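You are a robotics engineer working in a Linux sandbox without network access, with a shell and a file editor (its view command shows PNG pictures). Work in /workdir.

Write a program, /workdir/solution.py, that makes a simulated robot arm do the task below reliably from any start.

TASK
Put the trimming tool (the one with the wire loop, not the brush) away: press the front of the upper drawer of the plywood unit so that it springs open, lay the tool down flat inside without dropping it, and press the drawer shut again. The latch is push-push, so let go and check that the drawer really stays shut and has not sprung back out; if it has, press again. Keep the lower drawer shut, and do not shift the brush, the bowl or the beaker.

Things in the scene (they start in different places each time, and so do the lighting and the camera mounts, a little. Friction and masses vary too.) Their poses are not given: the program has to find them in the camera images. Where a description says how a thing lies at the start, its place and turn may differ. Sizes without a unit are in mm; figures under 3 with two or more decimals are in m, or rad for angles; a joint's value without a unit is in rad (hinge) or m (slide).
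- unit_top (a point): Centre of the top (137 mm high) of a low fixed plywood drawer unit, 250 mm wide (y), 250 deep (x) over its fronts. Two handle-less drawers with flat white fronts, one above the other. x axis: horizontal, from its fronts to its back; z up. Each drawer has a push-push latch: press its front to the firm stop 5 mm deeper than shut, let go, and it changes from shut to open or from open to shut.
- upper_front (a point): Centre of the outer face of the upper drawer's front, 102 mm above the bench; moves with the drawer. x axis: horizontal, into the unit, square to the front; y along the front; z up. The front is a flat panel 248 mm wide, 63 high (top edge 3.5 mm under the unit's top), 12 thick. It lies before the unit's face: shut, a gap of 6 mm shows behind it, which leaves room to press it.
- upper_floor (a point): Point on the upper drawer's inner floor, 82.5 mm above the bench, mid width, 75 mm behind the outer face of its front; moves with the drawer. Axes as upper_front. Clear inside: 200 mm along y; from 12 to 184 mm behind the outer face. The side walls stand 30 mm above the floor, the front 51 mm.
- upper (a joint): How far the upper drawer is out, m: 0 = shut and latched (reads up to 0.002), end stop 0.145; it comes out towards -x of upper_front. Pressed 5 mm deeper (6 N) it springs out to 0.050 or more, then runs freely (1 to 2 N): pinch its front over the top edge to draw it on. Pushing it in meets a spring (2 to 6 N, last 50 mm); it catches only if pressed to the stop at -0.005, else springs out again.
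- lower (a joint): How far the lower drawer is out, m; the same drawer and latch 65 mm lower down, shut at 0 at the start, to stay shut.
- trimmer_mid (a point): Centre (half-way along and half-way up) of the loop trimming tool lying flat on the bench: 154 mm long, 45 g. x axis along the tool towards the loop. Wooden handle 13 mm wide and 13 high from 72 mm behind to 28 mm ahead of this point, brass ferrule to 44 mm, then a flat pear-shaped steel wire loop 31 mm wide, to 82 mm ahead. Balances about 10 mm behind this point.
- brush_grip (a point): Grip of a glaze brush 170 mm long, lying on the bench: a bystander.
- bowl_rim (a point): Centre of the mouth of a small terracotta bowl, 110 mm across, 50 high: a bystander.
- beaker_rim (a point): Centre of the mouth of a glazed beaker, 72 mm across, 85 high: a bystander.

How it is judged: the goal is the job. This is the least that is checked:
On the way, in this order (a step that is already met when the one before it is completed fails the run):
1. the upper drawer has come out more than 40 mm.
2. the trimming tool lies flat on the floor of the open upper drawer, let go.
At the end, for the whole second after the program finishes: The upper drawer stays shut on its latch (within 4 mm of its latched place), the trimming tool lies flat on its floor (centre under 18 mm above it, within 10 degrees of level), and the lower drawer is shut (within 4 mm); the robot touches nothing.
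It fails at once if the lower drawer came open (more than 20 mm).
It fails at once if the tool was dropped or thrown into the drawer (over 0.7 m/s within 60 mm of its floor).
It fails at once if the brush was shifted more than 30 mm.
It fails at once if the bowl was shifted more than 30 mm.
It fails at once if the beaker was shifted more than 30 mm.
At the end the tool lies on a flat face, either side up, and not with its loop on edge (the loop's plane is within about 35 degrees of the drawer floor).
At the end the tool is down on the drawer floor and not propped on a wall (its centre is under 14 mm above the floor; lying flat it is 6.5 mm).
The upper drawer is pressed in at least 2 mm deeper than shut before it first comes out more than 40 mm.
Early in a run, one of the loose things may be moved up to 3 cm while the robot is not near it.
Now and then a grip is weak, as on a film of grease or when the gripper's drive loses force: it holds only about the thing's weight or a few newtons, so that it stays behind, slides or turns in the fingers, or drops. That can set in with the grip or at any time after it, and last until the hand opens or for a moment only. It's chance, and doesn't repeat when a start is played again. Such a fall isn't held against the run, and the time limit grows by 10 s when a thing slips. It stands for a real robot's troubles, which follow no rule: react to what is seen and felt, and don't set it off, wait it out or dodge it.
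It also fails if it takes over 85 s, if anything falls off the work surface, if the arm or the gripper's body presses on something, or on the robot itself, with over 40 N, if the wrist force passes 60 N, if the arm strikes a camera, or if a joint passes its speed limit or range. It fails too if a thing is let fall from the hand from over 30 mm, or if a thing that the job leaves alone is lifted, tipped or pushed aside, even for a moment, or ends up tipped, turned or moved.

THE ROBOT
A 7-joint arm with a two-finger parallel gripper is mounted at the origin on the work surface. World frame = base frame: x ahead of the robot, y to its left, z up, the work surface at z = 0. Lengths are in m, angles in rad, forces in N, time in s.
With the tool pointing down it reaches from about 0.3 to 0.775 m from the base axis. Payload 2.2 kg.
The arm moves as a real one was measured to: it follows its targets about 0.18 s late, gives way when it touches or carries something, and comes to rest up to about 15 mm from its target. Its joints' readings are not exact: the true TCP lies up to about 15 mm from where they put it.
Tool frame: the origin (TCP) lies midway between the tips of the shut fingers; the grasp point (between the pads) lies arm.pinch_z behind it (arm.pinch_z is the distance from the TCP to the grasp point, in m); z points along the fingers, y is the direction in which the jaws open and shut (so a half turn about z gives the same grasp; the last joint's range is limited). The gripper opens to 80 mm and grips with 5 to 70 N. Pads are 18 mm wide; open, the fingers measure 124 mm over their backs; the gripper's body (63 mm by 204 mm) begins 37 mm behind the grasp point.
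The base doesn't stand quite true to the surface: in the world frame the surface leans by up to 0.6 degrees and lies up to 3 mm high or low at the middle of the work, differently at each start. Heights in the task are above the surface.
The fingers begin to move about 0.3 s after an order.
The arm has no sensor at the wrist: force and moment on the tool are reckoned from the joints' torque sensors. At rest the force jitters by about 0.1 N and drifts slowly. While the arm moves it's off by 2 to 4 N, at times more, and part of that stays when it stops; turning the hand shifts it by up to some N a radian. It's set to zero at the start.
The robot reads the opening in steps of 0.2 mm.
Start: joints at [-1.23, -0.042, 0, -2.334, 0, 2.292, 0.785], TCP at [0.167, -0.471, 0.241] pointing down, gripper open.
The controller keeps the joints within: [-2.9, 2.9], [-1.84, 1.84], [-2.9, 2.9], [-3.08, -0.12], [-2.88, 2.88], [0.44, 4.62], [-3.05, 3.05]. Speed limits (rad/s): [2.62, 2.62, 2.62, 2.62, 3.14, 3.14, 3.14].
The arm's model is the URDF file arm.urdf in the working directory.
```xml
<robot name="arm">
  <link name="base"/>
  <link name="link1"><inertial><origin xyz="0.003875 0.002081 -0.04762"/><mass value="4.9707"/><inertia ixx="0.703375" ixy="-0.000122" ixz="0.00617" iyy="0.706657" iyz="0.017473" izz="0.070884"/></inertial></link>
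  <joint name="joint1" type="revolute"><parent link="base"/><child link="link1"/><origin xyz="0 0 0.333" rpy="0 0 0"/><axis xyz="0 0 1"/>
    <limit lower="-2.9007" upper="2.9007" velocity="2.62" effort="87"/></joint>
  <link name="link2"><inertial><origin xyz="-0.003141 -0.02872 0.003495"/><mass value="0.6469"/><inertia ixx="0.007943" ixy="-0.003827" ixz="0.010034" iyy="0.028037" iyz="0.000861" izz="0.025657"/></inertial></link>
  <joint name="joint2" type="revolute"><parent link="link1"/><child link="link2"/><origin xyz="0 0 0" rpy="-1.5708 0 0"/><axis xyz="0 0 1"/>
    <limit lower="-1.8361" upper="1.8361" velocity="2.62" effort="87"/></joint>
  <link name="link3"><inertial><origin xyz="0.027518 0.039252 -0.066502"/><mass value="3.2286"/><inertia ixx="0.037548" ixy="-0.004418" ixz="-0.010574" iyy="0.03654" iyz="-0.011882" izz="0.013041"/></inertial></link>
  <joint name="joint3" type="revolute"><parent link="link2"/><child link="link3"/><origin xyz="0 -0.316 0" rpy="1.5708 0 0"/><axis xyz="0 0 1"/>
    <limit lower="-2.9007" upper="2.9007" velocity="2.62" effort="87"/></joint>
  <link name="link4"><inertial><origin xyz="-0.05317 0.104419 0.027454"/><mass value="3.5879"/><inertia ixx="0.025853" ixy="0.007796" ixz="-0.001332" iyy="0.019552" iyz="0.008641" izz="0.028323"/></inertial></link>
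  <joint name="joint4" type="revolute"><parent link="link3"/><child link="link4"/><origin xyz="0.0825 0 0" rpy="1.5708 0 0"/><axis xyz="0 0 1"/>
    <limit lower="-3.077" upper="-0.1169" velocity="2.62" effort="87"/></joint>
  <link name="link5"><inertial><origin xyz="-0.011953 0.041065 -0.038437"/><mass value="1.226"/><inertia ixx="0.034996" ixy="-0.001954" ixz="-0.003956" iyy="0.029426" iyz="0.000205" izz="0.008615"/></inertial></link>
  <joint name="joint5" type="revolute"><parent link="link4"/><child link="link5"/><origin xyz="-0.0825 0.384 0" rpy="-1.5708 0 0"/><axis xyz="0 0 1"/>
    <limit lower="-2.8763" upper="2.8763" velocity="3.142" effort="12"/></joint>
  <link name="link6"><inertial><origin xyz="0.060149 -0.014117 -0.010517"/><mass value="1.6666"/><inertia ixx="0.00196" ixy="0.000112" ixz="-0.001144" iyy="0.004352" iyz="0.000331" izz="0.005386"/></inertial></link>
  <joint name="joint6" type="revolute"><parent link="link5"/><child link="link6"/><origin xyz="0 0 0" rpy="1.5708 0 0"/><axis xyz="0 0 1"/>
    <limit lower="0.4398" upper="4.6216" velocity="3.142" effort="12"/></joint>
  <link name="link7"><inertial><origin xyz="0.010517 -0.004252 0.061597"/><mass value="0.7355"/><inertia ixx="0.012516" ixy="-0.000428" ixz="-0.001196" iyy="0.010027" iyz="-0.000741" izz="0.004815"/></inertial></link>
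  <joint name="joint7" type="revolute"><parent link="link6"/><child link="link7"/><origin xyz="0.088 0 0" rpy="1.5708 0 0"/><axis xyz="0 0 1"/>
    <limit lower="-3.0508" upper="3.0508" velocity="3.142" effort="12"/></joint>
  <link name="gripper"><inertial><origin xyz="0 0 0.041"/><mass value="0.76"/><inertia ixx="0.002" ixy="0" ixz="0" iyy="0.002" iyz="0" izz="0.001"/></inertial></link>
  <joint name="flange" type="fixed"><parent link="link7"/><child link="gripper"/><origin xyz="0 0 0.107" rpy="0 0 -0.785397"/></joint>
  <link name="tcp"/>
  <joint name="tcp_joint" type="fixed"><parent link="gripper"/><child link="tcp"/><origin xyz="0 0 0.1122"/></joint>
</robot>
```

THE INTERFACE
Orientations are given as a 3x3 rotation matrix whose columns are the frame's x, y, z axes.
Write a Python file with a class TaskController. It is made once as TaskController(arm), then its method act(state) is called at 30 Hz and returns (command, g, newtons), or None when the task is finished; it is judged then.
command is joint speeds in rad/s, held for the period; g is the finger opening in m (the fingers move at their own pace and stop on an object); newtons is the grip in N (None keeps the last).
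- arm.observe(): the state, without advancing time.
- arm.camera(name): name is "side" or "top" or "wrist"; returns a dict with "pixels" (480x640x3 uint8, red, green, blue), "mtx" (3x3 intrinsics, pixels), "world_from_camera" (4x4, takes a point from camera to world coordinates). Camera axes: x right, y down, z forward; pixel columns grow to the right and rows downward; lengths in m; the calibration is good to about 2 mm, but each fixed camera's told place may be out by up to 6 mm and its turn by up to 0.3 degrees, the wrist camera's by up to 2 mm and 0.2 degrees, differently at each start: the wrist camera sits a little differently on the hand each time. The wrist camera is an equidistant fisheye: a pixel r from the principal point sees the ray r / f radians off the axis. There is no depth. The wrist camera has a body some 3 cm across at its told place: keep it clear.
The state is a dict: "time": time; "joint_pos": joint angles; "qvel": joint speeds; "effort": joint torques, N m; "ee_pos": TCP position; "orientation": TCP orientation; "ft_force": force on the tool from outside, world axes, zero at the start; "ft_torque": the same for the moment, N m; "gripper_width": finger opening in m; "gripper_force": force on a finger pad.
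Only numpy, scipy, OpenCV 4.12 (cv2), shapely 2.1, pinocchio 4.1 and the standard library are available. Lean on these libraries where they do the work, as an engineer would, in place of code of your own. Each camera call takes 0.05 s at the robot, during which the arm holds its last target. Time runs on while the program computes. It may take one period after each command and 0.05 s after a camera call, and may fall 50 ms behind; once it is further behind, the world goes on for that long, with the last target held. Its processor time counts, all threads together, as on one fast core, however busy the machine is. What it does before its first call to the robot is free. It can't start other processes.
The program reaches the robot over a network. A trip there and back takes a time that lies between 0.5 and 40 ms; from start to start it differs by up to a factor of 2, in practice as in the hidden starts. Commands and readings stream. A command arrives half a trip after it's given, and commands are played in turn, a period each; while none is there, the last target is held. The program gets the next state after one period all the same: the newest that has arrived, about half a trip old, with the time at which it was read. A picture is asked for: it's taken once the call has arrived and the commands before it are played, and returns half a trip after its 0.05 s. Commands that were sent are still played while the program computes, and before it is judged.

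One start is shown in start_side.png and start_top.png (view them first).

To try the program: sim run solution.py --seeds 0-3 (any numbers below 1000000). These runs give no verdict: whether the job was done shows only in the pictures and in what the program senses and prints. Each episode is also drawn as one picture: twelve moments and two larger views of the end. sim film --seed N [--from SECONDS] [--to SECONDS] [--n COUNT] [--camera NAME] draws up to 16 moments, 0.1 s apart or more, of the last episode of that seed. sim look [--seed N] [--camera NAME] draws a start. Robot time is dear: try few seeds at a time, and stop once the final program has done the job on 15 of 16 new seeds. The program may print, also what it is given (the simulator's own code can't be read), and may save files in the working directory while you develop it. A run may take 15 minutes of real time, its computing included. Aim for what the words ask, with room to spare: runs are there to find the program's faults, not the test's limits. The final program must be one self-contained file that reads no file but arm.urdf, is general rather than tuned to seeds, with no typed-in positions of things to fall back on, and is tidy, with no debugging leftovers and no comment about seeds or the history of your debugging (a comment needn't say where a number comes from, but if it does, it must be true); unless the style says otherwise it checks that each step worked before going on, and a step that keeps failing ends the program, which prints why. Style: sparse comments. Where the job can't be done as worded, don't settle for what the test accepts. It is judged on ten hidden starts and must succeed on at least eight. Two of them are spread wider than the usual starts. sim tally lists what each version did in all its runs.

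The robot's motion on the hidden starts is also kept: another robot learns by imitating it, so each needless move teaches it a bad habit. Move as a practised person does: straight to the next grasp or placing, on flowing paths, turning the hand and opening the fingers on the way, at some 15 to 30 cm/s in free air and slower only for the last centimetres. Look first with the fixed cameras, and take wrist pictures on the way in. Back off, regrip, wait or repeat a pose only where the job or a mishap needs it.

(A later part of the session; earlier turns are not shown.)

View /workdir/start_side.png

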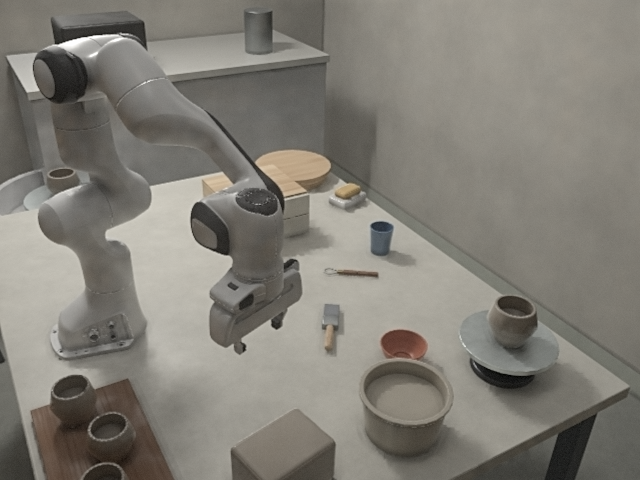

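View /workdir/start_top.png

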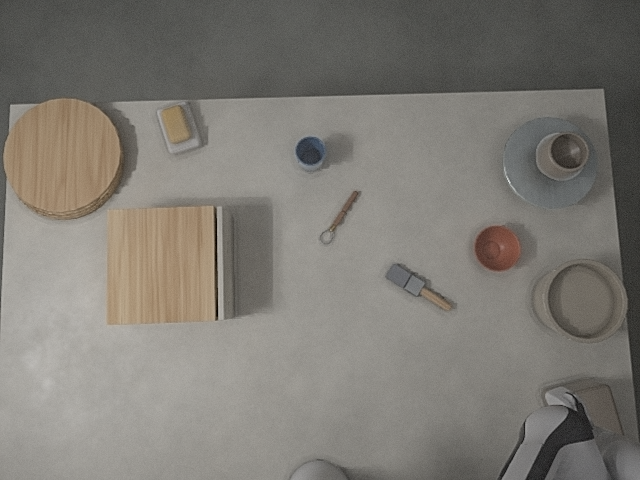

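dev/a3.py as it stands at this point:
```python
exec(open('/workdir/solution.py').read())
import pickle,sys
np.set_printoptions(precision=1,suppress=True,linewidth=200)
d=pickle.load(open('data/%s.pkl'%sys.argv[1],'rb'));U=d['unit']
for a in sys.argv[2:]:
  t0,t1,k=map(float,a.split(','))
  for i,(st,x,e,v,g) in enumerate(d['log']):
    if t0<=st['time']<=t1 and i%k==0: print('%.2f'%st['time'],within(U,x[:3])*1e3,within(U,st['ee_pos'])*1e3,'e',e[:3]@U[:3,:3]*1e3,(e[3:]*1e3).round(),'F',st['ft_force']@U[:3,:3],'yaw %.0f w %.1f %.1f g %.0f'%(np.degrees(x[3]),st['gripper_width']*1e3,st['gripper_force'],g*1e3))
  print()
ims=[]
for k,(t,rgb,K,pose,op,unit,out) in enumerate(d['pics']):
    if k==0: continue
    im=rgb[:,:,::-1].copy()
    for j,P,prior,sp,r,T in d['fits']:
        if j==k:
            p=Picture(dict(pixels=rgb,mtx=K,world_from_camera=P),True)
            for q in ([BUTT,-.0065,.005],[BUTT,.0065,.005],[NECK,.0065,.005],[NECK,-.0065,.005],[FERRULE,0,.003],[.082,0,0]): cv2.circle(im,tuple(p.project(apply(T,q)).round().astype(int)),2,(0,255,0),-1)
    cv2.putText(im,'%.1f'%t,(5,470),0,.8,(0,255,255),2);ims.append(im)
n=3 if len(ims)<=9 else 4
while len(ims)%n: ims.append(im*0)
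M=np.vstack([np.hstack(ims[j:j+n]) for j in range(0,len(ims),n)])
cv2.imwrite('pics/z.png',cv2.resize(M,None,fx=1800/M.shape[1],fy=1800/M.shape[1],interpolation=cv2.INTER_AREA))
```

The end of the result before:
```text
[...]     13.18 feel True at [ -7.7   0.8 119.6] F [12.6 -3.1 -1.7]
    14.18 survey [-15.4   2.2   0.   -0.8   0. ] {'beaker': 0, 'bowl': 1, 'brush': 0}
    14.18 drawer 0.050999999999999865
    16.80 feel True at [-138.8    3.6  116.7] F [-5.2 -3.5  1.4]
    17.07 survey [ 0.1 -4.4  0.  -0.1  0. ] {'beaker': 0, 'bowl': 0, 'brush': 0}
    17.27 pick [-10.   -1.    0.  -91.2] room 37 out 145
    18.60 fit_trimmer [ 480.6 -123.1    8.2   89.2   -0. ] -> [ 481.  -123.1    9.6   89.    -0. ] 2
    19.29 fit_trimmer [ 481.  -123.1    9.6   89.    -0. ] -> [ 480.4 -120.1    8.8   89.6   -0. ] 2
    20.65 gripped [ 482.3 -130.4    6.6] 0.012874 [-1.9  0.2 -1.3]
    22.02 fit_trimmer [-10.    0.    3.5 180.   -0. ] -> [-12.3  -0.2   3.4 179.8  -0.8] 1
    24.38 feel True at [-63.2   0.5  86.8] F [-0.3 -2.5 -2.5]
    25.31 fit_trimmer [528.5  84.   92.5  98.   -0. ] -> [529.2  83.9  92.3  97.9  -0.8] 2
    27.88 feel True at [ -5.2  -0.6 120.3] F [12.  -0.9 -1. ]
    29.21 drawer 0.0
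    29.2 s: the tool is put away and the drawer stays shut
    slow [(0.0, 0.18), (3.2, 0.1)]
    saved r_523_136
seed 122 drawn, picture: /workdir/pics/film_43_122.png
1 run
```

```bash
cd /workdir; python3 dev/a3.py r_541_190 3.5,4.6,2 ; cp pics/z.png pics/z2.png; python3 dev/a3.py r_523_136 7.6,8.9,2
```

View /workdir/pics/z.png

View /workdir/pics/z2.png

```text
3.51 [-445.9   51.8    6.8] [-446.    53.    13.8] e [ 0.  -1.2 -0.8] [-0.  0. -2.] F [-1.1 -0.2 -0.1] yaw -36 w 41.3 0.0 g 0
3.58 [-445.9   51.8    6.5] [-446.2   52.7   11.1] e [ 0.3 -0.9 -0.6] [-0. -0. -2.] F [-0.8 -0.8  0.4] yaw -36 w 41.3 0.0 g 0
3.64 [-445.9   51.8    6.5] [-446.3   52.3    9. ] e [ 0.3 -0.5 -0.4] [-0. -0. -2.] F [-0.8  0.2  0.6] yaw -36 w 41.3 0.0 g 0
3.71 [-445.9   51.8    6.5] [-446.2   51.9    7.7] e [ 0.3 -0.  -0.4] [ 0.  0. -2.] F [-1.   0.3  0.9] yaw -36 w 41.3 0.0 g 0
3.77 [-445.9   51.8    6.5] [-446.    51.5    7.1] e [ 0.1  0.3 -0.4] [ 0.  1. -3.] F [-1.1  0.   0.9] yaw -36 w 41.3 0.0 g 0
3.84 [-445.9   51.8    6.5] [-445.8   51.4    6.9] e [-0.1  0.4 -0.4] [ 0.  1. -3.] F [-1.3  0.2  1.2] yaw -36 w 39.7 0.0 g 0
3.91 [-445.9   51.8    6.5] [-445.8   51.4    6.9] e [-0.2  0.5 -0.4] [ 1.  1. -4.] F [-1.2  0.1  0.9] yaw -36 w 34.4 0.0 g 0
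3.98 [-445.9   51.8    6.5] [-445.8   51.4    6.8] e [-0.1  0.4 -0.3] [ 1.  1. -4.] F [-1.2  0.1  0.9] yaw -36 w 28.1 0.0 g 0
4.04 [-445.9   51.8    6.5] [-446.    51.5    6.8] e [ 0.   0.3 -0.3] [ 1.  1. -3.] F [-1.4  0.1  0.8] yaw -36 w 21.5 0.0 g 0
4.11 [-445.9   51.8    6.5] [-446.1   51.6    6.8] e [ 0.1  0.3 -0.3] [ 1.  1. -3.] F [-1.4  0.1  1. ] yaw -36 w 14.9 0.9 g 0
4.17 [-445.9   51.8    6.5] [-446.2   51.6    6.8] e [ 0.3  0.3 -0.3] [ 1.  1. -3.] F [-1.4  0.   0.9] yaw -36 w 12.7 25.0 g 0
4.24 [-445.9   51.8    8.4] [-446.2   51.6    6.8] e [ 0.3  0.3 -0.3] [ 1.  1. -3.] F [-1.6  0.1  0.7] yaw -36 w 12.7 25.0 g 0
4.31 [-446.    51.8   13.3] [-446.2   51.6    6.8] e [ 0.3  0.3 -0.3] [ 1.  1. -3.] F [-1.6  0.   0.7] yaw -36 w 12.7 25.0 g 0
4.38 [-446.    51.8   19.6] [-446.2   51.5    6.9] e [ 0.3  0.3 -0.2] [ 1.  1. -3.] F [-1.5  0.4 -0.3] yaw -36 w 12.7 25.0 g 0
4.44 [-444.6   50.9   25.7] [-446.6   50.8    8.2] e [0.6 1.  0.5] [ 2.  3. -3.] F [-1.   0.9 -0.8] yaw -37 w 12.7 25.0 g 0
4.51 [-441.1   48.8   30.2] [-447.    49.8   11.6] e [1.1 2.  1.3] [ 3.  5. -3.] F [-1.7  1.3 -1.3] yaw -39 w 12.7 25.0 g 0
4.58 [-435.9   45.7   31.5] [-447.    48.8   16.6] e [1.2 2.8 1.9] [ 3.  5. -1.] F [-2.   1.  -1.5] yaw -42 w 12.7 25.0 g 0

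7.63 [-244.6   25.5   27.2] [-246.6   27.5   70.5] e [ 1.5 -2.5 -2. ] [ 1. -1. -2.] F [-0.1 -0.7 -0.2] yaw -90 w 13.0 8.0 g 0
7.70 [-244.5   25.5   19.4] [-246.8   27.7   55.8] e [ 1.9 -2.6 -1.4] [ 0. -3. -1.] F [-1.  -0.9 -1.3] yaw -90 w 13.0 8.0 g 0
7.77 [-244.4   25.6   14.9] [-246.6   27.6   42.5] e [ 1.9 -2.4 -1. ] [-0. -5. -1.] F [-0.1 -0.6 -0.8] yaw -90 w 13.0 8.0 g 0
7.83 [-244.4   25.6   13.6] [-246.2   27.2   31.3] e [ 1.6 -1.9 -0.6] [-0. -6. -2.] F [-0.1 -0.  -1.4] yaw -90 w 13.0 8.0 g 0
7.90 [-244.4   25.6   12.8] [-245.6   26.7   22.7] e [ 1.1 -1.3 -0.2] [-1. -5. -3.] F [-0.  -0.5 -0.4] yaw -90 w 13.0 8.0 g 0
7.97 [-244.4   25.6   11.7] [-245.    26.3   17.1] e [ 0.6 -0.8  0.2] [-1. -4. -4.] F [ 0.7 -0.1 -0.7] yaw -90 w 13.0 8.0 g 0
8.03 [-244.3   25.6   10.5] [-244.7   26.2   14.2] e [ 0.3 -0.6  0.6] [-0. -2. -4.] F [ 1.  -0.  -0.2] yaw -90 w 13.0 8.0 g 0
8.10 [-244.3   25.6    9.3] [-244.6   26.3   12.6] e [ 0.2 -0.7  0.7] [-0. -1. -4.] F [ 0.1  0.3 -0.1] yaw -90 w 13.0 8.0 g 0
8.17 [-244.3   25.6    8. ] [-244.6   26.6   11.3] e [ 0.2 -1.   0.8] [-0. -1. -4.] F [ 0.4  0.1 -0.6] yaw -90 w 13.0 8.0 g 0
8.23 [-244.3   25.6    6.7] [-244.5   26.9   10.1] e [ 0.2 -1.3  0.7] [-0. -1. -4.] F [ 0.   0.4 -0.4] yaw -90 w 13.0 8.0 g 0
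8.30 [-244.3   25.6    5.4] [-244.5   27.1    8.9] e [ 0.2 -1.5  0.6] [-0. -2. -4.] F [ 0.1  0.8 -0.8] yaw -90 w 13.0 8.0 g 0
8.37 [-244.3   25.6    4.1] [-244.5   27.2    7.9] e [ 0.2 -1.6  0.5] [-1. -2. -4.] F [ 0.3  0.5 -0.1] yaw -90 w 13.0 8.0 g 0
8.43 [-244.2   25.6    2.8] [-244.5   27.1    6.8] e [ 0.2 -1.5  0.3] [-1. -2. -4.] F [ 0.4  0.3 -0.3] yaw -90 w 13.0 8.0 g 0
8.50 [-244.2   25.6    1.4] [-244.5   26.9    5.6] e [ 0.2 -1.3  0.1] [-0. -2. -4.] F [0.4 0.4 0. ] yaw -90 w 13.0 8.0 g 0
8.57 [-244.2   25.7    0.1] [-244.5   26.7    4.4] e [ 0.2 -1.1  0. ] [-0. -2. -4.] F [-0.   0.3 -0.2] yaw -90 w 13.0 8.0 g 0
8.63 [-244.2   25.7   -1.2] [-244.5   26.7    3. ] e [ 0.2 -1.   0.1] [-0. -2. -4.] F [0.2 0.  0.1] yaw -90 w 13.0 8.0 g 0
8.70 [-244.2   25.7   -1.7] [-244.4   26.6    1.7] e [ 0.2 -1.   0. ] [-0. -1. -4.] F [ 0.7  7.1 19.1] yaw -90 w 13.0 11.5 g 34
8.77 [-244.2   25.7   -0.3] [-244.5   26.1    1.8] e [ 0.3 -0.4 -1.4] [ 0.  0. -4.] F [-0.2  1.1  4.7] yaw -90 w 13.0 8.1 g 34
8.83 [-244.2   25.6    1. ] [-244.5   25.8    1.8] e [ 0.3 -0.2 -2.7] [ 0.  1. -4.] F [-0.5  1.1  3.3] yaw -90 w 13.0 8.0 g 34
8.90 [-244.2   25.6    1.2] [-244.5   25.8    1.9] e [ 0.3 -0.1 -3. ] [ 0.  1. -4.] F [-0.5  0.3  1.4] yaw -90 w 13.0 8.0 g 34
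```

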